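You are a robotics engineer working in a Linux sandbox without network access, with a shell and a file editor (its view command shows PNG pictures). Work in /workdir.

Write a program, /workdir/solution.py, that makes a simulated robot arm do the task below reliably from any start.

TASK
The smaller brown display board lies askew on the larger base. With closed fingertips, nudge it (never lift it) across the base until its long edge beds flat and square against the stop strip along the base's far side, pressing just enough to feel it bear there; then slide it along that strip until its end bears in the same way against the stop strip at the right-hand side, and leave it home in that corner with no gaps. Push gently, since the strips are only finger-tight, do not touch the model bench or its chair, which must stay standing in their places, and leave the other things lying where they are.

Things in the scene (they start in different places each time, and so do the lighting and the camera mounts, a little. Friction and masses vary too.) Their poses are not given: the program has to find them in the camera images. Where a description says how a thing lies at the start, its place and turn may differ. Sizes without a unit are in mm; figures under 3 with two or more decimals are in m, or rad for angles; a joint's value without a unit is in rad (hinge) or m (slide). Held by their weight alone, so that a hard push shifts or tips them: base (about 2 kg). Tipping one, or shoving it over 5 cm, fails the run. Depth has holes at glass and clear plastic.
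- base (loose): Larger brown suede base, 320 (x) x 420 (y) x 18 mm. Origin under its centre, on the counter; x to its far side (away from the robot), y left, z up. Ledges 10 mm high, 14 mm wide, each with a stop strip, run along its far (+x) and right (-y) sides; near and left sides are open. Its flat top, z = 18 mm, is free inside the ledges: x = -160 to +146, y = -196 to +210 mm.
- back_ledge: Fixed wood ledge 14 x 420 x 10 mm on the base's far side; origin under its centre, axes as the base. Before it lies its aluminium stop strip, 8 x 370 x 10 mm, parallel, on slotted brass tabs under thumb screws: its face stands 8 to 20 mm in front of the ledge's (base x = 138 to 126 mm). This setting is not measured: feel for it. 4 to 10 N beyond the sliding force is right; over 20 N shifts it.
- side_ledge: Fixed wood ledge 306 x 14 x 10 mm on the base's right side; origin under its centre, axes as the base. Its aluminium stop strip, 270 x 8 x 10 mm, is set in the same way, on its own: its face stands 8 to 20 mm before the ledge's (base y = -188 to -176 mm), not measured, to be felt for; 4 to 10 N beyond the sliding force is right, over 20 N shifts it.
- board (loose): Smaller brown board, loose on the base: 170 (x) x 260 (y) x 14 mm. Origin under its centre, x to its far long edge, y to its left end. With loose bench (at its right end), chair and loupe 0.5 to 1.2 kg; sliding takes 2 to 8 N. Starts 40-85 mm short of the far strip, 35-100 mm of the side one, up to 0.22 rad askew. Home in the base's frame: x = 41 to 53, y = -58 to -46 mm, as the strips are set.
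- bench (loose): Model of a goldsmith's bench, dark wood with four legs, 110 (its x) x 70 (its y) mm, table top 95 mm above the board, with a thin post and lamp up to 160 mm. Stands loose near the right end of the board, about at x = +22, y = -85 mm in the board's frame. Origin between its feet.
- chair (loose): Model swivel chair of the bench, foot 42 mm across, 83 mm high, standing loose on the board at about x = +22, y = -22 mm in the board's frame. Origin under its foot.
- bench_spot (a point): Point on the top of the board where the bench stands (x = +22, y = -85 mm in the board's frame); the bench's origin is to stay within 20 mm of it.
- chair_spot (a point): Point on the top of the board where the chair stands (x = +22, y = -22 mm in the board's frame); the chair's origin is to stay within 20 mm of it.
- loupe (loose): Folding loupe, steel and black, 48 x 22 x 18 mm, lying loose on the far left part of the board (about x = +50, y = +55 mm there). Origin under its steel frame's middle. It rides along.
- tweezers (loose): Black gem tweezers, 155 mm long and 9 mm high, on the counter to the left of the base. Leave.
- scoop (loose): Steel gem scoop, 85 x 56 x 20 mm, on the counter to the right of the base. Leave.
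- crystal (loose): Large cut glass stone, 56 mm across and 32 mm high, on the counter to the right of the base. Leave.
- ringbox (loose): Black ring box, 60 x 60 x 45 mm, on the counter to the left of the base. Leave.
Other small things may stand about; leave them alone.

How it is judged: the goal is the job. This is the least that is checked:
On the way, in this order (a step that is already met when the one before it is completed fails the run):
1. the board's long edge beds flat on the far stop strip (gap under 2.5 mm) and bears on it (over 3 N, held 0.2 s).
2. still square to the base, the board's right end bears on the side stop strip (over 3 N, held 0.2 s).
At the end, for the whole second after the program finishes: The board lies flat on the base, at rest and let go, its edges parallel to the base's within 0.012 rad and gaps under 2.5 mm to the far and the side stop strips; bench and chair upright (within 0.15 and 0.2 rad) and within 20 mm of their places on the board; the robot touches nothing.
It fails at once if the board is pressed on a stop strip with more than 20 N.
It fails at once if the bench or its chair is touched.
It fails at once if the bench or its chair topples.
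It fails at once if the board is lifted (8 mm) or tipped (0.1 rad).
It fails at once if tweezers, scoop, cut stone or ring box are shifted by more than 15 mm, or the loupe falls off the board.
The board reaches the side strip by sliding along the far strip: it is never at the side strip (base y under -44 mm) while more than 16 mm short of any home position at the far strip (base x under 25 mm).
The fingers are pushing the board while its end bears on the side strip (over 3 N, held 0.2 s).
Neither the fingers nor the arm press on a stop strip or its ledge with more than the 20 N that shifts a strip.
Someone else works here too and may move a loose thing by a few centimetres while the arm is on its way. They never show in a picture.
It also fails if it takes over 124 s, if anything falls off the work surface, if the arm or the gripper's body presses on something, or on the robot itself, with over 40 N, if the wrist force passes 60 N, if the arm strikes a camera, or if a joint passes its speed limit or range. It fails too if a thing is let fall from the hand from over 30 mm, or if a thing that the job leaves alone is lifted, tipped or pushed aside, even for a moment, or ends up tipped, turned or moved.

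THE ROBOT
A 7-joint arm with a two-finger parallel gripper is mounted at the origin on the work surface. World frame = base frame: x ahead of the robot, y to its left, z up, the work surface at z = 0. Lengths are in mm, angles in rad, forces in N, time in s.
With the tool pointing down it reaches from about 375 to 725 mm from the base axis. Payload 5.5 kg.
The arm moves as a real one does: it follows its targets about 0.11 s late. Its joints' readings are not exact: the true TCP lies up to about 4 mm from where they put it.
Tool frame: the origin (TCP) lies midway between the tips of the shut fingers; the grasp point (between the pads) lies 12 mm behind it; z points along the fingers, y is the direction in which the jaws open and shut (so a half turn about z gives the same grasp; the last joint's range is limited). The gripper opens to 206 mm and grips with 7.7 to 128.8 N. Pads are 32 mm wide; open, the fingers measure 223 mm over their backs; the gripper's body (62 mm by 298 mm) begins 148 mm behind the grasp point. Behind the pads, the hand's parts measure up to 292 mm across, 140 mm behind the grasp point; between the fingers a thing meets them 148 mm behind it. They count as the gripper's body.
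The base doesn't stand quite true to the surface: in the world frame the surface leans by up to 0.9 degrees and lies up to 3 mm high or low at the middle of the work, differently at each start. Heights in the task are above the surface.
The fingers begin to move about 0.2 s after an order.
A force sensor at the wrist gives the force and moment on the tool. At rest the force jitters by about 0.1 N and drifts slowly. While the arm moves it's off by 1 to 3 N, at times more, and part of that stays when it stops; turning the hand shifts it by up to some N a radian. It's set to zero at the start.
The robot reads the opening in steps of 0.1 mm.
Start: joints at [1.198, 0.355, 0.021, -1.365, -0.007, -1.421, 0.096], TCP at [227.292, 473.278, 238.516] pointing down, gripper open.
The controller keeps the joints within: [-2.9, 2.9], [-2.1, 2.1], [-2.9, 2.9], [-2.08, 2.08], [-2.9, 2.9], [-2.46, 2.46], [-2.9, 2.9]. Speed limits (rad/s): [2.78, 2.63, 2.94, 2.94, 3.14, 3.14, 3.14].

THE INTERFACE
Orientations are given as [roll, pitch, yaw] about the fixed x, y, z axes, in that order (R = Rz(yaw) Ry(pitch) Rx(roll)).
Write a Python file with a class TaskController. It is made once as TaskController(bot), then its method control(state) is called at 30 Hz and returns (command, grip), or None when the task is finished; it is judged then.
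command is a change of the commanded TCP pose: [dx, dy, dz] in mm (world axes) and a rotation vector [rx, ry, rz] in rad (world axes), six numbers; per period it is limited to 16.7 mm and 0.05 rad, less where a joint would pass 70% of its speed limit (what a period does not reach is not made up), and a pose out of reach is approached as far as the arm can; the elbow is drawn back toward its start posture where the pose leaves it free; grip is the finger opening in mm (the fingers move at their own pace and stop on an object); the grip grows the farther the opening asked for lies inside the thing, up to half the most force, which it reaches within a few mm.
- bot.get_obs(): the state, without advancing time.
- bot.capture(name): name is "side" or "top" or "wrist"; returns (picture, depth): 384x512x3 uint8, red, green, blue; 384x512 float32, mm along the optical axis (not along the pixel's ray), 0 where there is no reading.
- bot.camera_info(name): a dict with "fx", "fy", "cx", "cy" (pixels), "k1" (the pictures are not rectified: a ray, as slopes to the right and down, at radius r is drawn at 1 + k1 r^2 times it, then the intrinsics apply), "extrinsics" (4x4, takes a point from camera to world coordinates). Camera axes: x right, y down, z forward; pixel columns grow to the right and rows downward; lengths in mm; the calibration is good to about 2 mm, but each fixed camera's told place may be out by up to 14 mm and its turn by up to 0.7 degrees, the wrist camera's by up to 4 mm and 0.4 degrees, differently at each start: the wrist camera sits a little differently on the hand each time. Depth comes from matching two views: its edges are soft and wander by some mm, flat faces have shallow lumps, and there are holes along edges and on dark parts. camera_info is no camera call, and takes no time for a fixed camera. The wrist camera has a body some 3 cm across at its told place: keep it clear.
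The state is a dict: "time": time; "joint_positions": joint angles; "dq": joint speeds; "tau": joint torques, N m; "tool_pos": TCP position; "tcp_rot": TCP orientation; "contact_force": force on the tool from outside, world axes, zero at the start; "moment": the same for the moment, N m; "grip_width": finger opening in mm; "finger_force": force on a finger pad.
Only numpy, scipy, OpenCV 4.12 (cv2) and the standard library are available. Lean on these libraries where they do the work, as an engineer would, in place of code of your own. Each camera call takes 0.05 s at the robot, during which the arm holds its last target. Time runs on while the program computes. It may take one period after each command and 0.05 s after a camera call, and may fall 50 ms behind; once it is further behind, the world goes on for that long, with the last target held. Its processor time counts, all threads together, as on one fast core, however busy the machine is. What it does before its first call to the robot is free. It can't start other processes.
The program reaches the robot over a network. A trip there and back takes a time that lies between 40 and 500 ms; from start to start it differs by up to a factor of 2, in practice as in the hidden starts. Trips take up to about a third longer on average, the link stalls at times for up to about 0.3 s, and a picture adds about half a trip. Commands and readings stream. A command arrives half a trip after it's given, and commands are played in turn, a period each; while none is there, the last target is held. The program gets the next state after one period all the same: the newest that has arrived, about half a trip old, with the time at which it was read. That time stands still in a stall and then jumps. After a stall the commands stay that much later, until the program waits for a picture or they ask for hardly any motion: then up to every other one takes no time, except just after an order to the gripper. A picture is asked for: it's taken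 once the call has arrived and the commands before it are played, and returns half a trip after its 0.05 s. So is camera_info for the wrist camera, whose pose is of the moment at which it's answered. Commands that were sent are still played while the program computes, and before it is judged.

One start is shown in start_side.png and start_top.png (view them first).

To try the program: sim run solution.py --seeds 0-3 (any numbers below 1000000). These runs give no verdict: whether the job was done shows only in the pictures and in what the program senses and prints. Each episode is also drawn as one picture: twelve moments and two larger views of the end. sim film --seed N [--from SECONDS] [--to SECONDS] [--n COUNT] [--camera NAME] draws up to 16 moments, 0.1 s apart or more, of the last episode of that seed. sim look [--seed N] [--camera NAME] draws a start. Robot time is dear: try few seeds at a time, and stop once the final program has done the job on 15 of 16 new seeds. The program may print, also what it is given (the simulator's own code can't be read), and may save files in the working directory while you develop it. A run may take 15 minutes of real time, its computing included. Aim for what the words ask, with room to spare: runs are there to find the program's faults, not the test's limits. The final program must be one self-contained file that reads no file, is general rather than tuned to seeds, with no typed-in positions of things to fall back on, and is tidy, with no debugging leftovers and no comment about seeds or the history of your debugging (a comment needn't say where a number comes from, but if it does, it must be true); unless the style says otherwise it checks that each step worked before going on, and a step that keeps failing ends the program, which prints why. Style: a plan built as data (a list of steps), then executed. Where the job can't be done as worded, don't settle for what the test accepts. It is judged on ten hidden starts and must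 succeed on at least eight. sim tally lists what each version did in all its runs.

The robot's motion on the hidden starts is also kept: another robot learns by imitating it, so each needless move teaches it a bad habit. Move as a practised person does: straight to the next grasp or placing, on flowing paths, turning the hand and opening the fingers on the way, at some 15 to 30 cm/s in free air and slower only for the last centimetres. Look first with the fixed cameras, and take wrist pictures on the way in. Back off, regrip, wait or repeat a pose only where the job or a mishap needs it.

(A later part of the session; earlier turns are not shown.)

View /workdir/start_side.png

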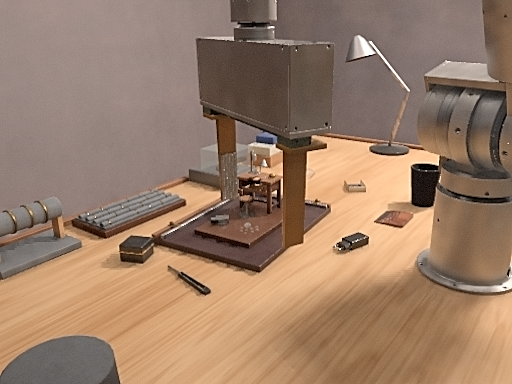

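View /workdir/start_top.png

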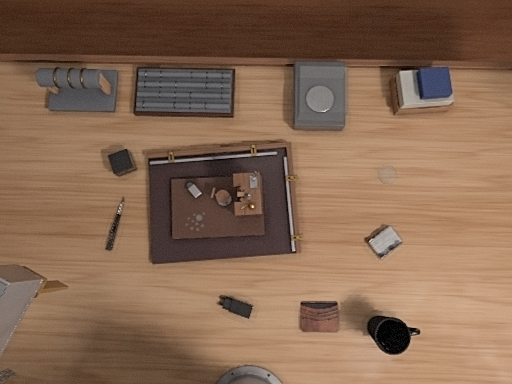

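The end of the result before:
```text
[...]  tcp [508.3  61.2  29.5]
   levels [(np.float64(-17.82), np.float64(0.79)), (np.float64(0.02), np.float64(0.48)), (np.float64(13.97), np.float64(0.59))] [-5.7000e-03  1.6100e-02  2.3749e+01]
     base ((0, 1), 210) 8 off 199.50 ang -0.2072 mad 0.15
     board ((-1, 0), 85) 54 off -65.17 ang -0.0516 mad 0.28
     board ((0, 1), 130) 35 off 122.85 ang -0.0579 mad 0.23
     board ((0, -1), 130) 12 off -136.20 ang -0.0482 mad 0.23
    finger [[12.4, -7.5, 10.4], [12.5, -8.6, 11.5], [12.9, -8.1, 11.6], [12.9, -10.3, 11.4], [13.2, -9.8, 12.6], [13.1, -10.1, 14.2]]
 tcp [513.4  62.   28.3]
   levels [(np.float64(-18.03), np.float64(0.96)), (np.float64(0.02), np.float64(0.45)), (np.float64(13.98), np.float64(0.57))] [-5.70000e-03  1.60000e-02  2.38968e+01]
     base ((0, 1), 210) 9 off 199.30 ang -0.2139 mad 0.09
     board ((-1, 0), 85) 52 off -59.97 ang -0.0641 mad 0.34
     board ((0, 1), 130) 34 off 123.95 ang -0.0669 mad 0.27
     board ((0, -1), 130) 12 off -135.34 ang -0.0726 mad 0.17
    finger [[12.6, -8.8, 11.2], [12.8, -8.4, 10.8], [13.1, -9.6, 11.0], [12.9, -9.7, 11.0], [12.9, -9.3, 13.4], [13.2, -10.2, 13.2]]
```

```bash
cd /workdir; cat > solution.py <<'E'
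"""Nudge the display board into the corner of its base with closed fingertips.

The board is steered square while it crosses the base, bedded on the far stop
strip by feel, and slid along that strip until it bears on the side strip.
Units are mm, rad, N and s.  A pose is (x, y, yaw) in the world; heights are
measured from the base's flat top.
"""
from collections import deque, namedtuple

import cv2
import numpy as np
from scipy.interpolate import BSpline
from scipy.optimize import brentq, least_squares
from scipy.spatial.transform import Rotation

DT = 1 / 30
TIME_LIMIT = 110.0
MAX_TRIES = 3

# The things.
BASE_SIZE = np.array([320.0, 420.0])
BOARD_SIZE = np.array([170.0, 260.0])
BOARD_HALF = BOARD_SIZE / 2
COUNTER, BASE_TOP, STRIP_TOP, BOARD_TOP = -18.0, 0.0, 10.0, 14.0
STRIP_MID = np.array([132.0, -182.0])   # middle of the range of the strips' faces
STRIP_RANGE = 6.0
FRICTION_CENTRE = np.array([4.0, -6.0])  # of the laden board, in its frame
FRICTION_RADIUS = 60.0
FRICTION = 0.5                          # of the board on the base and on a strip

# The hand and its motion.
TIP_HALF_THICKNESS = 8.5                # shut fingertips, along the jaws' axis
PUSH_HEIGHT = 6.0
HOVER_HEIGHT = 30.0
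SURVEY_PLACE = (-122.0, 0.0, 175.0)     # base frame; with the tilt it shows the whole base
SURVEY_TILT = 0.33
INSPECT_HEIGHT = 110.0
END_CONTACT_X = -35.0                   # pushing the end here turns the board into the far strip
FREE_SPEED, NEAR_SPEED, PUSH_SPEED, FEEL_SPEED = 270.0, 160.0, 40.0, 3.0
ACCELERATION = 500.0
LOOK_GAP = 14.0                         # the skew is measured again this far from the strip
FEEL_GAP = 3.0                          # from here on the strip is felt for

# Forces.
BEAR_TARGET, BEAR_MIN = 6.5, 4.5        # beyond the sliding force
BEAR_TIME = 0.5
HUG_FORCE = 2.5                         # keeps the board on the far strip while it slides
FORCE_LIMIT = 19.0
STIFFNESS = 4.0                         # of the arm, N/mm

# What counts as home, as far as a picture can tell.
SQUARE_TOLERANCE = 0.011
GAP_TOLERANCE = 2.4

# A straight step in height: its outward normal, its distance along that normal,
# its extent along the edge (all in its owner's frame), and the heights on either side.
Edge = namedtuple("Edge", "normal offset span top bottom")
BOARD_EDGES = [Edge((-1, 0), 85, (-122, 122), BOARD_TOP, BASE_TOP),
               Edge((1, 0), 85, (-122, 122), BOARD_TOP, BASE_TOP),
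               Edge((0, 1), 130, (-77, 77), BOARD_TOP, BASE_TOP),
               Edge((0, -1), 130, (-77, 77), BOARD_TOP, BASE_TOP)]
BASE_EDGES = [Edge((-1, 0), 160, (-165, 202), BASE_TOP, COUNTER),
              Edge((0, 1), 210, (-152, 118), BASE_TOP, COUNTER)]


def strip_edges(strips):
    """The faces of the far and the side strip, given their base x and base y."""
    return [Edge((-1, 0), -strips[0], (-160, 195), STRIP_TOP, BASE_TOP),
            Edge((0, 1), strips[1], (-140, 115), STRIP_TOP, BASE_TOP)]


class StepFailed(Exception):
    """A step's check failed; `resume` may name the step to take up again."""

    def __init__(self, why, resume=None):
        super().__init__(why)
        self.resume = resume


# ---------------------------------------------------------------- geometry

def rot2(angle):
    c, s = np.cos(angle), np.sin(angle)
    return np.array([[c, -s], [s, c]])


def to_world(pose, xy):
    return pose[:2] + np.asarray(xy) @ rot2(pose[2]).T


def to_local(pose, xy):
    return (np.asarray(xy) - pose[:2]) @ rot2(pose[2])


def plane_z(plane, xy):
    return xy @ plane[:2] + plane[2]


def tool_matrix(state):
    matrix = np.eye(4)
    matrix[:3, :3] = Rotation.from_euler("xyz", state["tcp_rot"]).as_matrix()
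    matrix[:3, 3] = state["tool_pos"]
    return matrix


def pushed_skew(skew, contact, stroke, steps=20):
    """The board's skew after a sticking push at `contact` (quasi-static model)."""
    for _ in range(steps):
        arm = rot2(skew) @ (contact - FRICTION_CENTRE)
        turn = arm[0] * stroke[1] - arm[1] * stroke[0]
        skew += turn / steps / (FRICTION_RADIUS ** 2 + arm @ arm)
    return skew


def timed_path(points, speeds, end_speed):
    """Sample a rounded polyline once per period; `speeds` holds one limit per leg.

    Returns the positions and the share of the way done at each of them.
    """
    points = np.asarray(points, float)
    legs = len(points) - 1
    degree = min(2, legs)
    knots = np.r_[[0] * degree, np.linspace(0, 1, legs + 2 - degree), [1] * degree]
    u = np.linspace(0, 1, 200)
    curve = BSpline(knots, points, degree)(u)
    ds = np.maximum(np.linalg.norm(np.diff(curve, axis=0), axis=1), 1e-6)
    s = np.r_[0, np.cumsum(ds)]
    limit = np.asarray(speeds, float)[np.minimum((u * legs).astype(int), legs - 1)]
    limit[0], limit[-1] = 0.0, end_speed
    ramp = min(ACCELERATION, 3 * max(speeds))
    v = np.sqrt((limit ** 2 + 2 * ramp * abs(s[:, None] - s)).min(axis=1))
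    t = np.r_[0, np.cumsum(2 * ds / (v[1:] + v[:-1]))]
    done = np.interp(np.linspace(0, t[-1], int(t[-1] / DT) + 2)[1:], t, s)
    return np.column_stack([np.interp(done, s, axis) for axis in curve.T]), done / s[-1]


# -------------------------------------------------------------- perception

class Camera:
    def __init__(self, info):
        self.focal = np.array([info["fx"], info["fy"]])
        self.centre = np.array([info["cx"], info["cy"]])
        self.k1 = info["k1"]
        rows, columns = np.mgrid[:384, :512]
        drawn = (np.dstack([columns, rows]) - self.centre) / self.focal
        slopes = drawn
        for _ in range(3):
            slopes = drawn / (1 + self.k1 * (slopes ** 2).sum(axis=-1, keepdims=True))
        self.rays = np.dstack([slopes, np.ones(rows.shape)]).astype(np.float32)

    def pixels(self, points):
        slopes = points[..., :2] / points[..., 2:]
        drawn = slopes * (1 + self.k1 * (slopes ** 2).sum(axis=-1, keepdims=True))
        return (drawn * self.focal + self.centre).astype(np.float32)


class View:
    """One depth picture, turned into heights above the base's top."""

    def __init__(self, camera, depth, pose):
        self.camera, self.pose = camera, pose
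        depth = cv2.medianBlur(depth, 3)
        depth[depth == 0] = np.nan
        self.points = cv2.transform(camera.rays * depth[..., None], pose[:3])
        self.plane = self.heights = None

    def samples(self, stride):
        points = self.points[::stride, ::stride].reshape(-1, 3)
        return points[np.isfinite(points[:, 2])].astype(float)

    def level(self, points, levels):
        """Fit the base's top plane to points that lie at the given known heights."""
        levels = np.array(levels)
        if len(points) < 300:
            raise StepFailed("too little of the scene shows in the depth picture")
        z = points[:, 2]
        shifts = np.arange(-8.0, 45.0, 1.5)
        votes = [np.sqrt((abs(z[:, None] - shift - levels) < 3).sum(axis=0)).sum()
                 for shift in shifts]
        plane = np.array([0.0, 0.0, shifts[np.argmax(votes)]])
        terms = np.c_[points[:, :2], np.ones(len(points))]
        for tolerance in (7, 6, 4, 3):
            height = z - terms @ plane
            nearest = levels[abs(height[:, None] - levels).argmin(axis=1)]
            good = abs(height - nearest) < tolerance
            plane = np.linalg.lstsq(terms[good], (z - nearest)[good], rcond=None)[0]
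        self.plane = plane
        self.heights = cv2.transform(self.points, np.array([[-plane[0], -plane[1], 1, -plane[2]]]))

    def trace(self, pose, edge, reach):
        """World points of the edge's step, sought within `reach` of where `pose` has it."""
        pad = 7
        normal = np.array(edge.normal, float)
        along = np.arange(*edge.span, 4.0)[:, None] * abs(normal[::-1])
        stations = to_world(pose, normal * edge.offset + along)
        normal = rot2(pose[2]) @ normal
        middle = (edge.top + edge.bottom) / 2
        # A face turned to the camera shows at half height, a hidden one at its top edge.
        facing = (self.pose[:2, 3] - stations) @ normal > 0
        across = np.arange(-reach - pad, reach + pad + 1.0)
        xy = stations[:, None] + across[:, None] * normal
        z = plane_z(self.plane, xy) + np.where(facing, middle, edge.top)[:, None]
        pixels = self.camera.pixels((np.dstack([xy, z]) - self.pose[:3, 3]) @ self.pose[:3, :3])
        profile = cv2.remap(self.heights, pixels, None, cv2.INTER_LINEAR, borderValue=np.nan)
        inner, outer = profile[:, pad:-pad - 1], profile[:, pad + 1:-pad]
        row, column = np.nonzero((inner >= middle) & (outer < middle)
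                                 & (abs(profile[:, 1:-2 * pad] - edge.top) < 3)
                                 & (abs(profile[:, 2 * pad + 1:] - edge.bottom) < 3))
        inner, outer = inner[row, column], outer[row, column]
        offset = across[pad + column] + (inner - middle) / (inner - outer)
        return stations[row] + offset[:, None] * normal

    def fit(self, pose, edges, what):
        """Refine a pose on its edges; what the picture does not fix stays as it was."""
        for reach, loss in ((60, "soft_l1"), (8, "cauchy")):
            traces = [self.trace(pose, edge, reach) for edge in edges]
            if sum(map(len, traces)) < 20:
                raise StepFailed(f"the {what} does not show where it was expected")

            def misfit(guess, prior=pose):
                errors = [to_local(guess, points) @ edge.normal - edge.offset
                          for edge, points in zip(edges, traces)]
                return np.concatenate(errors + [(guess - prior) * [0.02, 0.02, 2.0]])

            pose = least_squares(misfit, pose, loss=loss, x_scale=[1, 1, 0.01], xtol=1e-5).x
        return pose


def find_rectangle(xy, inside, size, yaws, cell):
    """Pose of the rectangle that covers most points marked inside and fewest others."""
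    cells = np.round(size / cell).astype(int)
    weights = np.where(inside, 1.0, -1.0)
    best_score, best_pose = -np.inf, None
    for yaw in yaws:
        turned = xy @ rot2(yaw) / cell
        corner = turned.min(axis=0)
        index = (turned - corner).astype(int)
        shape = index.max(axis=0) + 1
        grid = np.bincount(np.ravel_multi_index(index.T, shape), weights, shape.prod())
        score = cv2.boxFilter(grid.reshape(shape), -1, cells[::-1].tolist(), normalize=False,
                              borderType=cv2.BORDER_CONSTANT)
        if score.max() > best_score:
            peak = np.unravel_index(score.argmax(), shape)
            best_score = score.max()
            best_pose = np.r_[rot2(yaw) @ (peak + corner + cells % 2 / 2) * cell, yaw]
    covered = (abs(to_local(best_pose, xy)) < size / 2).all(axis=1)
    if inside[covered].mean() < 0.75:
        raise StepFailed("the base and its board do not show in the top picture")
    return best_pose


# -------------------------------------------------------------- controller

Step = namedtuple("Step", "name action resume")


class TaskController:
    def __init__(self, bot):
        self.bot = bot
        self.top_info = bot.camera_info("top")
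        self.top_camera = Camera(self.top_info)
        wrist_info = bot.camera_info("wrist")
        self.wrist_camera = Camera(wrist_info)
        self.state = bot.get_obs()
        self.wrist_mount = np.linalg.inv(tool_matrix(self.state)) @ wrist_info["extrinsics"]

        self.position = np.array(self.state["tool_pos"], float)       # as commanded
        self.attitude = Rotation.from_euler("xyz", self.state["tcp_rot"])
        self.sent = deque([self.position] * 40, maxlen=40)
        self.lag = 14       # periods from a command to the reading that shows it
        self.stale = 0      # periods since the last fresh reading
        self.force_zero = np.zeros(3)

        self.base = self.board = self.plane = None
        self.strips = STRIP_MID.copy()
        self.tip_front = self.tip_middle = None     # in the tool frame, as the camera sees them
        self.sliding = []   # (base position, base-frame force) samples of the current push

        # Each step checks its own outcome; `resume` is where the plan goes on if it fails.
        self.plan = [
            Step("locate", self.locate, "locate"),
            Step("survey", self.survey, "survey"),
            Step("go to near edge", self.go_to_near_edge, "survey"),
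            Step("push across", self.push_across, "survey"),
            Step("bed on far strip", self.bed_on_far_strip, "survey"),
            Step("go to left end", self.go_to_left_end, "survey"),
            Step("slide to side strip", self.slide_to_side_strip, "go to left end"),
            Step("withdraw", self.withdraw, "survey"),
        ]
        self.commands = self.execute()

    def control(self, state):
        self.stale = self.stale + 1 if state["time"] == self.state["time"] else 0
        self.state = state
        command = next(self.commands, None)
        return None if command is None else (command, 0.0)

    def execute(self):
        names = [step.name for step in self.plan]
        failures = dict.fromkeys(names, 0)
        index = 0
        while index < len(self.plan):
            step = self.plan[index]
            try:
                yield from step.action()
                index += 1
            except StepFailed as failure:
                print(f"'{step.name}' failed: {failure}")
                failures[step.name] += 1
                yield from self.let_go()
                if failures[step.name] >= MAX_TRIES or self.state["time"] > TIME_LIMIT - 20:
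                    print(f"Giving up at '{step.name}': {failure}")
                    return
                index = names.index(failure.resume or step.resume)
        print("The board is home.")

    # ---- steps

    def locate(self):
        """Find the base and the board roughly with the top camera."""
        view = View(self.top_camera, self.bot.capture("top")[1], self.top_info["extrinsics"])
        points = view.samples(2)
        points = points[(abs(points[:, 0] - 550) < 300) & (abs(points[:, 1]) < 450)]
        view.level(points[::5], [COUNTER])
        xy = points[:, :2]
        height = points[:, 2] - plane_z(view.plane, xy)
        self.plane = view.plane
        self.base = find_rectangle(xy, height > COUNTER / 2, BASE_SIZE,
                                   np.arange(-0.48, 0.5, 0.04), 5.0)
        free = (abs(to_local(self.base, xy) - [-19, 19]) < [141, 191]).all(axis=1)
        self.board = find_rectangle(xy[free], height[free] > BOARD_TOP / 2, BOARD_SIZE,
                                    self.base[2] + np.arange(-0.4, 0.41, 0.025), 5.0)
        yield from ()

    def survey(self):
        """On the way in, measure the base, its strips' settings and the board."""
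        x, y, height = SURVEY_PLACE
        yield from self.glide([self.spot((x, y), height)], [FREE_SPEED], self.hand(SURVEY_TILT))
        view = yield from self.look(settle=1)
        self.base = view.fit(self.base, BASE_EDGES, "base")
        self.board = view.fit(self.board, BOARD_EDGES, "board")
        for axis, edge in enumerate(strip_edges(STRIP_MID)):
            face = to_local(self.base, view.trace(self.base, edge, 12))[:, axis]
            if len(face) < 8 or abs(np.median(face) - STRIP_MID[axis]) > STRIP_RANGE + 3:
                raise StepFailed("a stop strip does not show")
            self.strips[axis] = np.median(face)
        self.measure_fingertips(view)

    def go_to_near_edge(self):
        """Come down behind the board, and make sure it still lies there."""
        for _ in range(MAX_TRIES):
            x, y = self.near_edge_start()
            x = min(x - 22, -BASE_SIZE[0] / 2 + 32)     # keeps the base's near edge in view
            yield from self.glide([self.spot((x, y), HOVER_HEIGHT)], [NEAR_SPEED], self.hand())
            view = yield from self.look()
            self.refit(view)
            ahead, aside = self.near_edge_start() - self.tool_xy()
            if ahead > 12 and abs(aside) < 45:
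                self.force_zero = np.array(self.state["contact_force"])
                return
        raise StepFailed("the board keeps moving")

    def push_across(self):
        """Push the board most of the way to the far strip, steering it square."""
        self.sliding = []
        start = self.near_edge_start()
        lead_in = [self.spot(start - [14, 0], PUSH_HEIGHT), self.spot(start - [5, 0], PUSH_HEIGHT),
                   self.spot(start, PUSH_HEIGHT)]
        speeds = [NEAR_SPEED / 2, PUSH_SPEED, PUSH_SPEED]
        for _ in range(MAX_TRIES):
            gap = self.gaps()[0]
            if self.corner_gap() < FEEL_GAP + 2:
                if lead_in:
                    yield from self.glide(lead_in, speeds[:2] + [PUSH_SPEED / 4])
                return
            goal = self.steer(start, min(LOOK_GAP, gap * 0.55))
            yield from self.glide(lead_in + [self.spot(goal, PUSH_HEIGHT)], speeds + [PUSH_SPEED],
                                  push_from=start)
            view = yield from self.look()
            self.board = view.fit(self.board, BOARD_EDGES, "board")
            start, lead_in, speeds = self.tool_xy(), [], []
            if abs(self.tip_in_board(start)[0] + BOARD_HALF[0]) > 6:
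                raise StepFailed("the board is not at the fingertips")
            if self.gaps()[0] < LOOK_GAP + 6 and abs(self.skew()) < 0.08:
                return

    def bed_on_far_strip(self):
        """Take out the last skew, then feel the long edge onto the strip."""
        start = self.tool_xy()
        if self.corner_gap() > FEEL_GAP + 1:
            goal = self.steer(start, FEEL_GAP)
            yield from self.glide([self.spot(goal, PUSH_HEIGHT)], [PUSH_SPEED / 2],
                                  end_speed=FEEL_SPEED, push_from=start)
        home = self.strips[0] - BOARD_SIZE[0] - self.tip_front
        yield from self.bear(np.array([1.0, 0.0]), home, hug=0.0)
        centre = [self.strips[0] - BOARD_HALF[0], to_local(self.base, self.board[:2])[1]]
        self.board = np.r_[to_world(self.base, centre), self.base[2]]

    def go_to_left_end(self):
        """Swing round the board's near left corner, and check that it lies bedded."""
        for _ in range(MAX_TRIES):
            here = self.tool_xy()
            x, y = self.left_end_start() + [-23, 24]
            route = [self.spot((x, y), HOVER_HEIGHT + 5)]
            if here[1] < y - 50:
                route[:0] = [self.spot(here - [14, 0], PUSH_HEIGHT + 4),
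                             self.spot((here[0] - 14, y), HOVER_HEIGHT + 5)]
            yield from self.glide(route, [NEAR_SPEED] * len(route))
            view = yield from self.look()
            self.refit(view)
            if abs(self.skew()) > SQUARE_TOLERANCE or self.gaps()[0] > GAP_TOLERANCE + 1:
                raise StepFailed(f"the board is not bedded: {self.describe()}")
            if self.tool_xy()[1] - self.left_end_start()[1] > 12:
                self.force_zero = np.array(self.state["contact_force"])
                return
        raise StepFailed("the board keeps moving")

    def slide_to_side_strip(self):
        """Slide the board along the far strip, then feel its end onto the side strip."""
        self.sliding = []
        start = self.left_end_start()
        home = start[1] - self.gaps()[1]
        goal = np.array([start[0] + HUG_FORCE / STIFFNESS, min(home + FEEL_GAP, start[1])])
        route = [self.spot(xy, PUSH_HEIGHT) for xy in (start + [0, 14], start + [0, 5], start, goal)]
        speed = np.clip(2 * self.gaps()[1], PUSH_SPEED / 4, PUSH_SPEED)
        yield from self.glide(route, [NEAR_SPEED / 2, PUSH_SPEED, speed, speed],
                              end_speed=FEEL_SPEED, push_from=start, hug=HUG_FORCE)
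        yield from self.bear(np.array([0.0, -1.0]), -home, hug=HUG_FORCE)
        self.board = np.r_[to_world(self.base, self.strips + BOARD_HALF * [-1, 1]), self.base[2]]

    def withdraw(self):
        """Draw the fingers off the board and up, and check that it is home."""
        here = self.tool_xy()
        route = [self.spot(here + [0, 16], PUSH_HEIGHT + 2),
                 self.spot(here + [-10, 25], INSPECT_HEIGHT)]
        yield from self.glide(route, [NEAR_SPEED] * 2)
        view = yield from self.look()
        self.refit(view)
        print(f"Seen at the end: {self.describe()}")
        far_gap, side_gap = self.gaps()
        if abs(self.skew()) > SQUARE_TOLERANCE or far_gap > GAP_TOLERANCE:
            raise StepFailed("the board has left the far strip")
        if side_gap > GAP_TOLERANCE:
            raise StepFailed("the board is short of the side strip", resume="go to left end")

    def let_go(self):
        """After a failure, take the fingers off the board and rise clear of it."""
        if self.base is None or self.position[2] > self.spot(self.tool_xy(), 70)[2]:
            return
        here = self.tool_xy()
        x, y = self.tip_in_board(here)
        away = here + ([0, 12] if y - BOARD_HALF[1] > -x - BOARD_HALF[0] else [-12, 0])
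        height = self.position[2] - plane_z(self.plane, self.position[:2])
        yield from self.glide([self.spot(away, height + 3), self.spot(away, 130)],
                              [NEAR_SPEED] * 2, guarded=False)

    # ---- where things are (planar positions are in the base's frame)

    def look(self, settle=4):
        for _ in range(settle):
            yield self.move_to(self.position)
        depth = self.bot.capture("wrist")[1]
        self.state = self.bot.get_obs()
        view = View(self.wrist_camera, depth, tool_matrix(self.state) @ self.wrist_mount)
        points = view.samples(5)
        near = (abs(to_local(self.base, points[:, :2])) < BASE_SIZE / 2 + 50).all(axis=1)
        view.level(points[near & (points[:, 2] < 65)], [COUNTER, BASE_TOP, BOARD_TOP])
        self.plane = view.plane
        return view

    def refit(self, view):
        self.base = view.fit(self.base, BASE_EDGES + strip_edges(self.strips), "base")
        self.board = view.fit(self.board, BOARD_EDGES, "board")

    def measure_fingertips(self, view):
        """Find the shut fingers in the picture, which takes out the camera's mounting error."""
        tool = view.pose @ np.linalg.inv(self.wrist_mount)
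        x, y, z = ((view.samples(1) - tool[:3, 3]) @ tool[:3, :3]).T
        face = (abs(x - 15) < 10) & (abs(y) < 25) & (z > -70) & (z < -15)
        if face.sum() < 50 or self.state["grip_width"] > 3:
            raise StepFailed("the shut fingers do not show in the wrist picture")
        self.tip_front = np.median(x[face])
        self.tip_middle = np.mean(y[face])

    def hand(self, tilt=0.0):
        """Fingers down with the camera toward the far side; a tilt makes it look ahead."""
        return Rotation.from_euler("xyz", [np.pi, -tilt, self.base[2]])

    def spot(self, xy, height):
        xy = to_world(self.base, xy)
        return np.r_[xy, plane_z(self.plane, xy) + height]

    def tool_xy(self):
        return to_local(self.base, self.position[:2])

    def skew(self):
        return self.board[2] - self.base[2]

    def gaps(self):
        """How far the board's centre is from home, toward the far and the side strip."""
        return (self.strips - to_local(self.base, self.board[:2])) * [1, -1] - BOARD_HALF

    def corner_gap(self):
        return self.gaps()[0] - BOARD_HALF[1] * abs(np.sin(self.skew()))

    def describe(self):
        far_gap, side_gap = self.gaps()
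        return f"skew {self.skew():.3f} rad, gaps {far_gap:.1f} mm (far), {side_gap:.1f} mm (side)"

    def tip_offset(self):
        """From the TCP to where the fingertips meet the near edge: a corner, if it is askew."""
        corner = TIP_HALF_THICKNESS * np.clip(self.skew() / 0.05, -0.8, 0.8)
        return np.array([self.tip_front, corner - self.tip_middle])

    def tip_in_board(self, tool_xy):
        return to_local(self.board, to_world(self.base, tool_xy + self.tip_offset()))

    def near_edge_start(self):
        """Where the TCP is when the fingertips meet the near edge, a little on its lagging side."""
        contact = [-BOARD_HALF[0], FRICTION_CENTRE[1] + 80 * self.skew()]
        return to_local(self.base, to_world(self.board, contact)) - self.tip_offset()

    def left_end_start(self):
        """Where the TCP is when the back of a finger meets the left end."""
        contact = to_local(self.base, to_world(self.board, [END_CONTACT_X, BOARD_HALF[1]]))
        return contact + [0, TIP_HALF_THICKNESS + self.tip_middle]

    def steer(self, start, gap):
        """End of the straight stroke that leaves the board square, `gap` from the far strip."""
        contact = self.tip_in_board(start)
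        ahead = max(self.strips[0] - gap - BOARD_SIZE[0] - self.tip_front - start[0], 0.0)

        def skew_left(aside):
            return pushed_skew(self.skew(), contact, (ahead, aside))

        aside = brentq(skew_left, -100, 100, xtol=0.01)
        return start + [ahead, np.clip(aside, -1.4 * ahead, 1.4 * ahead)]

    # ---- motion and touch

    def move_to(self, position, attitude=None):
        command = np.r_[position - self.position, 0, 0, 0]
        if attitude is not None:
            command[3:] = (attitude * self.attitude.inv()).as_rotvec()
            self.attitude = attitude
        self.position = position
        self.sent.append(position)
        return command

    def push_force(self):
        """The force that the fingers put on the world, in the base's axes."""
        force = self.force_zero - self.state["contact_force"]
        return np.r_[force[:2] @ rot2(self.base[2]), force[2]]

    def felt_xy(self):
        return to_local(self.base, self.state["tool_pos"][:2])

    def effort(self, force, direction):
        """Force along a push, less the friction from bearing down and from hugging the strip."""
        hugging = max(force[0], 0.0) if direction[1] else 0.0
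        return force[:2] @ direction - FRICTION * (hugging - force[2])

    def ease(self, hug):
        """This period's shift that keeps the push level and its sideways force at `hug`."""
        force = self.push_force()
        shift = np.zeros(3)
        if self.stale:
            return shift
        if hug is not None:
            axis = 0 if hug else 1
            error = hug - force[axis]
            speed = np.clip(0.4 * (error - np.clip(error, -0.5, 0.5)), -3, 3)
            shift[:2] = rot2(self.base[2])[:, axis] * speed * DT
        shift[2] = np.clip(0.2 * (np.clip(force[2], -2.5, 0.5) - force[2]), -1, 2) * DT
        return shift

    def glide(self, points, speeds, attitude=None, end_speed=0.0, push_from=None, hug=None,
              guarded=True):
        """Follow a rounded path; beyond `push_from` the board is pushed and its drag recorded."""
        path, shares = timed_path([self.position] + points, speeds, end_speed)
        first = self.attitude
        turn = np.zeros(3) if attitude is None else (attitude * first.inv()).as_rotvec()
        trim = np.zeros(3)
        lags = []
        leaving = np.linalg.norm(self.push_force()) if push_from is None else 0.0
        for position, share in zip(path, shares):
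            force = self.push_force()
            if guarded and np.linalg.norm(force) > FORCE_LIMIT + leaving:
                raise StepFailed("the fingers met something hard on the way")
            if push_from is not None:
                stroke = to_local(self.base, points[-1][:2]) - push_from
                if (self.felt_xy() - push_from) @ stroke > 3 * np.linalg.norm(stroke):
                    self.sliding.append(force)
                    trim += self.ease(hug)
            if np.linalg.norm(self.sent[-1] - self.sent[-20]) > 100 and not self.stale:
                misses = np.linalg.norm(np.array(self.sent) - self.state["tool_pos"], axis=1)
                lags.append(len(self.sent) - misses.argmin())
            yield self.move_to(position + trim, Rotation.from_rotvec(turn * share) * first)
        if len(lags) > 10:
            self.lag = int(np.median(lags))

    def bear(self, direction, home, hug):
        """Creep on until the board bears steadily on a strip, expected with the TCP at `home`.

        Readings come late, so the force that the commands still under way
        would add against a strip is counted in before it is felt.
        """
        forward = np.r_[rot2(self.base[2]) @ direction, 0]
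        efforts = [self.effort(force, direction) for force in self.sliding[-45:]]
        sliding = np.median(efforts) if len(efforts) > 3 else 5.0
        advances = [0.0]
        bearing = []    # (time, TCP along the push) since the force was last too low
        while True:
            now, reached = self.state["time"], self.felt_xy() @ direction
            force = self.push_force()
            excess = self.effort(force, direction) - sliding
            if reached > home + 10 or now > TIME_LIMIT:
                raise StepFailed("the strip was not felt where it should be")
            if force[:2] @ direction > FORCE_LIMIT + 3:
                raise StepFailed("the push grew too hard")

            bearing = bearing + [(now, reached)] if excess > BEAR_MIN else []
            held = now - bearing[0][0] if bearing else 0.0
            if held >= BEAR_TIME:
                crept = reached - np.interp(now - BEAR_TIME, *zip(*bearing))
                wedged = not hug and abs(force[1]) > 2.5
                if crept < 0.3 and not wedged or held > 6 * BEAR_TIME:
                    break

            unfelt = sum(advances[-(self.lag + self.stale):])
            speed = (BEAR_TARGET - excess - STIFFNESS * unfelt) / (STIFFNESS * 0.25)
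            advances.append(np.clip(speed, -FEEL_SPEED, FEEL_SPEED) * DT)
            yield self.move_to(self.position + forward * advances[-1] + self.ease(hug))
        if reached < home - 8:
            raise StepFailed("the board jammed short of the strip")
        print(f"The board bears with {excess:.1f} N beyond its sliding force of {sliding:.1f} N.")
E
cat > dbg_tail.py <<'E'

import pickle, os
_TC=TaskController
class TaskController(_TC):
    TOUCH=False
    def __init__(s,bot):
        s.log=[];s.pics=[];s.tag='';s.ev=[]
        super().__init__(bot)
    def look(s,settle=4):
        v=yield from super().look(settle); s.pics.append((v.points,v.heights,v.pose,s.state)); s.pend=True; return v
    def bear(s,d,home,hug):
        s.tag='bear';t=s.state['time'];n=len(s.log)
        yield from super().bear(d,home,hug); s.tag=''
        F=np.array([l[3] for l in s.log[n:]])
        print('  bear t %.1f dur %.1f over %.1f F'%(s.state['time'],s.state['time']-t,s.felt_xy()@d-home),s.push_force().round(1),'max',(F[:,:2]@d).max().round(1),'lag',s.lag)
    def execute(s):
        yield from super().execute()
        if s.TOUCH:
            xy=s.tool_xy()+[0,15]
            yield from s.glide([s.spot(xy,30)],[150]); yield from s.look(); yield from s.glide([s.spot(xy,7)],[60])
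            for _ in range(15): yield s.move_to(s.position)
            s.force_zero=np.array(s.state['contact_force'])
            while s.push_force()[2]>-2: yield s.move_to(s.position-[0,0,.08])
            print('  touch at',s.state['tool_pos'][2]-plane_z(s.plane,s.state['tool_pos'][:2]))
        pickle.dump((s.log,s.pics),open('/workdir/data/r%d.pkl'%s.id,'wb'))
    def control(s,st):
        r=super().control(st)
        if s.base is not None:
            if not hasattr(s,'id'): s.id=int(abs(s.base[1]*100+s.base[0]*7)); print('id',s.id,s.base.round(2))
            s.log.append((st['time'],np.r_[s.tool_xy(),s.position[2]-plane_z(s.plane,s.position[:2])],np.r_[s.felt_xy(),st['tool_pos'][2]-plane_z(s.plane,st['tool_pos'][:2])],s.push_force(),s.tag))
        if getattr(s,'pend',0):
            s.pend=False; print('  t %.1f'%st['time'],s.describe(),'base %.1f %.1f %.3f'%tuple(s.base),'strips',s.strips.round(1),'tip',np.round([s.tip_front or 0,s.tip_middle or 0],1),'tool',s.tool_xy().round(1),'inb',s.tip_in_board(s.tool_xy()).round(1) if s.tip_front else '')
        return r
E
cat solution.py dbg_tail.py | sed 's/TOUCH=False/TOUCH=True/' > dbg.py; sim run dbg.py --seeds 0-3
```

```text
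seed 0: ran (11.72 s)
  peaks (forces smoothed over 0.04 s; joint_speed as a share of its limit): {'wrist_N': 27.94, 'joint_speed': 0.29}
  printed:
    id 7193 [ 5.8628e+02  3.0900e+01 -2.0000e-01]
    'survey' failed: a stop strip does not show
      t 3.0 skew 0.105 rad, gaps 69.2 mm (far), 91.8 mm (side) base 585.1 24.2 -0.182 strips [ 132. -182.] tip [0 0] tool [-122.     8.7] inb 
    'survey' failed: a stop strip does not show
      t 3.8 skew 0.103 rad, gaps 72.2 mm (far), 91.9 mm (side) base 584.3 20.1 -0.175 strips [ 132. -182.] tip [0 0] tool [-122.     4.9] inb 
    'survey' failed: a stop strip does not show
    Giving up at 'survey': a stop strip does not show
      t 4.6 skew 0.101 rad, gaps 70.6 mm (far), 92.1 mm (side) base 584.3 20.0 -0.176 strips [ 132. -182.] tip [0 0] tool [-122.    0.] inb 
      t 6.5 skew 0.101 rad, gaps 70.6 mm (far), 92.1 mm (side) base 584.3 20.0 -0.176 strips [ 132. -182.] tip [0 0] tool [-122.   15.] inb 
      touch at 3.8165709562329937
seed 1: ran (27.83 s)
  peaks (forces smoothed over 0.04 s; joint_speed as a share of its limit): {'wrist_N': 22.97, 'joint_speed': 0.39}
  printed:
    id 12827 [545.02  90.12  -0.  ]
      t 2.7 skew 0.083 rad, gaps 51.3 mm (far), 52.8 mm (side) base 550.2 71.9 -0.002 strips [ 128.8 -185.2] tip [13.1 -2.6] tool [-127.2   17.8] inb [-103.9   38.4]
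      t 4.5 skew 0.083 rad, gaps 51.5 mm (far), 52.8 mm (side) base 550.1 77.6 0.002 strips [ 128.8 -185.2] tip [13.1 -2.6] tool [-127.8  -23.3] inb [-107.7   -2.4]
      t 7.0 skew 0.028 rad, gaps 12.4 mm (far), 54.7 mm (side) base 550.1 77.6 0.002 strips [ 128.8 -185.2] tip [13.1 -2.6] tool [-68.2  -8.6] inb [-86.5   1.8]
    The board bears with 7.2 N beyond its sliding force of 3.8 N.
      bear t 11.5 dur 3.3 over 0.0 F [10.4 -0.   1. ] max 15.7 lag 12
      t 13.3 skew -0.001 rad, gaps 0.1 mm (far), 58.7 mm (side) base 550.8 73.5 0.004 strips [ 128.8 -185.2] tip [13.1 -2.6] tool [-14.3 163.4] inb [-45.2 162.3]
    The board bears with 8.8 N beyond its sliding force of 4.0 N.
      bear t 17.6 dur 1.4 over -1.4 F [  2.6 -13.4   1.4] max 15.2 lag 12
    Seen at the end: skew -0.003 rad, gaps 17.3 mm (far), 0.6 mm (side)
    'withdraw' failed: the board has left the far strip
      t 18.7 skew -0.003 rad, gaps 17.3 mm (far), 0.6 mm (side) base 567.2 74.8 0.004 strips [ 128.8 -185.2] tip [13.1 -2.6] tool [-16.4 105.5] inb [-30.4 162.2]
    'survey' failed: a stop strip does not show
      t 20.3 skew 0.003 rad, gaps 16.0 mm (far), 0.3 mm (side) base 567.2 73.8 0.001 strips [ 128.8 -185.2] tip [13.1 -2.6] tool [-122.     0.4] inb [-136.5   58.8]
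    'survey' failed: a stop strip does not show
      t 20.9 skew 0.003 rad, gaps 17.2 mm (far), 0.5 mm (side) base 567.2 70.3 -0.006 strips [ 128.8 -185.2] tip [13.1 -2.6] tool [-122.     2.4] inb [-135.4   60.6]
    'survey' failed: a stop strip does not show
    Giving up at 'survey': a stop strip does not show
      t 21.5 skew 0.004 rad, gaps 17.8 mm (far), 0.3 mm (side) base 567.2 71.9 -0.003 strips [ 128.8 -185.2] tip [13.1 -2.6] tool [-122.    -1.2] inb [-134.7   57.6]
      t 23.3 skew 0.004 rad, gaps 17.8 mm (far), 0.3 mm (side) base 567.2 71.9 -0.003 strips [ 128.8 -185.2] tip [13.1 -2.6] tool [-122.    13.8] inb [-134.7   72.6]
      touch at 5.023107439940407
seed 2: stopped at 7.85 s: the force at the wrist passed 60 N (7.85 s)
  peaks (forces smoothed over 0.04 s; joint_speed as a share of its limit): {'wrist_N': 60.68, 'joint_speed': 0.41}
  printed:
    id 2423 [ 5.5755e+02 -6.3270e+01 -1.6000e-01]
    'survey' failed: a stop strip does not show
      t 3.2 skew -0.199 rad, gaps 80.1 mm (far), 81.9 mm (side) base 556.8 -68.2 -0.155 strips [ 132. -182.] tip [0 0] tool [-122.     5.5] inb 
    'survey' failed: a stop strip does not show
      t 4.0 skew -0.201 rad, gaps 84.4 mm (far), 81.6 mm (side) base 556.2 -72.1 -0.152 strips [ 132. -182.] tip [0 0] tool [-122.     4.1] inb 
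    'survey' failed: a stop strip does not show
    Giving up at 'survey': a stop strip does not show
      t 4.7 skew -0.200 rad, gaps 80.8 mm (far), 81.6 mm (side) base 556.2 -71.8 -0.154 strips [ 132. -182.] tip [0 0] tool [-122.    -0.5] inb 
      t 6.6 skew -0.200 rad, gaps 80.8 mm (far), 81.6 mm (side) base 556.2 -71.8 -0.154 strips [ 132. -182.] tip [0 0] tool [-122.    14.5] inb 
seed 3: ran (31.15 s)
  peaks (forces smoothed over 0.04 s; joint_speed as a share of its limit): {'wrist_N': 18.48, 'joint_speed': 0.21}
  printed:
    id 408 [ 5.6156e+02 -3.5230e+01  4.0000e-02]
      t 3.2 skew -0.152 rad, gaps 80.8 mm (far), 60.2 mm (side) base 557.1 -25.8 0.027 strips [ 134.4 -176.4] tip [15.2  0.1] tool [-117.9  -11.1] inb [-65.6 -42.2]
      t 5.2 skew -0.151 rad, gaps 80.9 mm (far), 60.1 mm (side) base 556.1 -25.2 0.024 strips [ 134.4 -176.4] tip [15.2  0.1] tool [-154.5   14.6] inb [-105.6  -22.2]
      t 8.5 skew -0.036 rad, gaps 13.1 mm (far), 53.0 mm (side) base 556.1 -25.2 0.024 strips [ 134.4 -176.4] tip [15.2  0.1] tool [-64.8  -0.7] inb [-85.3 -16.6]
    The board bears with 7.8 N beyond its sliding force of 5.1 N.
      bear t 12.7 dur 2.9 over 0.4 F [12.2  1.8  1.4] max 14.8 lag 12
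      t 14.5 skew -0.004 rad, gaps -0.3 mm (far), 52.4 mm (side) base 555.4 -27.2 0.024 strips [ 134.4 -176.4] tip [15.2  0.1] tool [ -7.6 171.1] inb [-42.7 164.1]
    The board bears with 8.1 N beyond its sliding force of 4.9 N.
      bear t 20.5 dur 3.1 over -0.7 F [  0.4 -12.7   1.1] max 13.1 lag 12
    Seen at the end: skew -0.000 rad, gaps 0.1 mm (far), -0.5 mm (side)
    The board is home.
      t 21.6 skew -0.000 rad, gaps 0.1 mm (far), -0.5 mm (side) base 555.6 -24.9 0.030 strips [ 134.4 -176.4] tip [15.2  0.1] tool [  7.3 112.1] inb [-26.9 158.8]
      t 23.1 skew -0.000 rad, gaps 0.1 mm (far), -0.5 mm (side) base 555.6 -24.9 0.030 strips [ 134.4 -176.4] tip [15.2  0.1] tool [  7.3 127. ] inb [-26.9 173.7]
      touch at -3.2316203028903576
seed 0 drawn, picture: /workdir/pics/film_10_0.png
seed 1 drawn, picture: /workdir/pics/film_10_1.png
seed 2 drawn, picture: /workdir/pics/film_10_2.png
seed 3 drawn, picture: /workdir/pics/film_10_3.png
4 run
```

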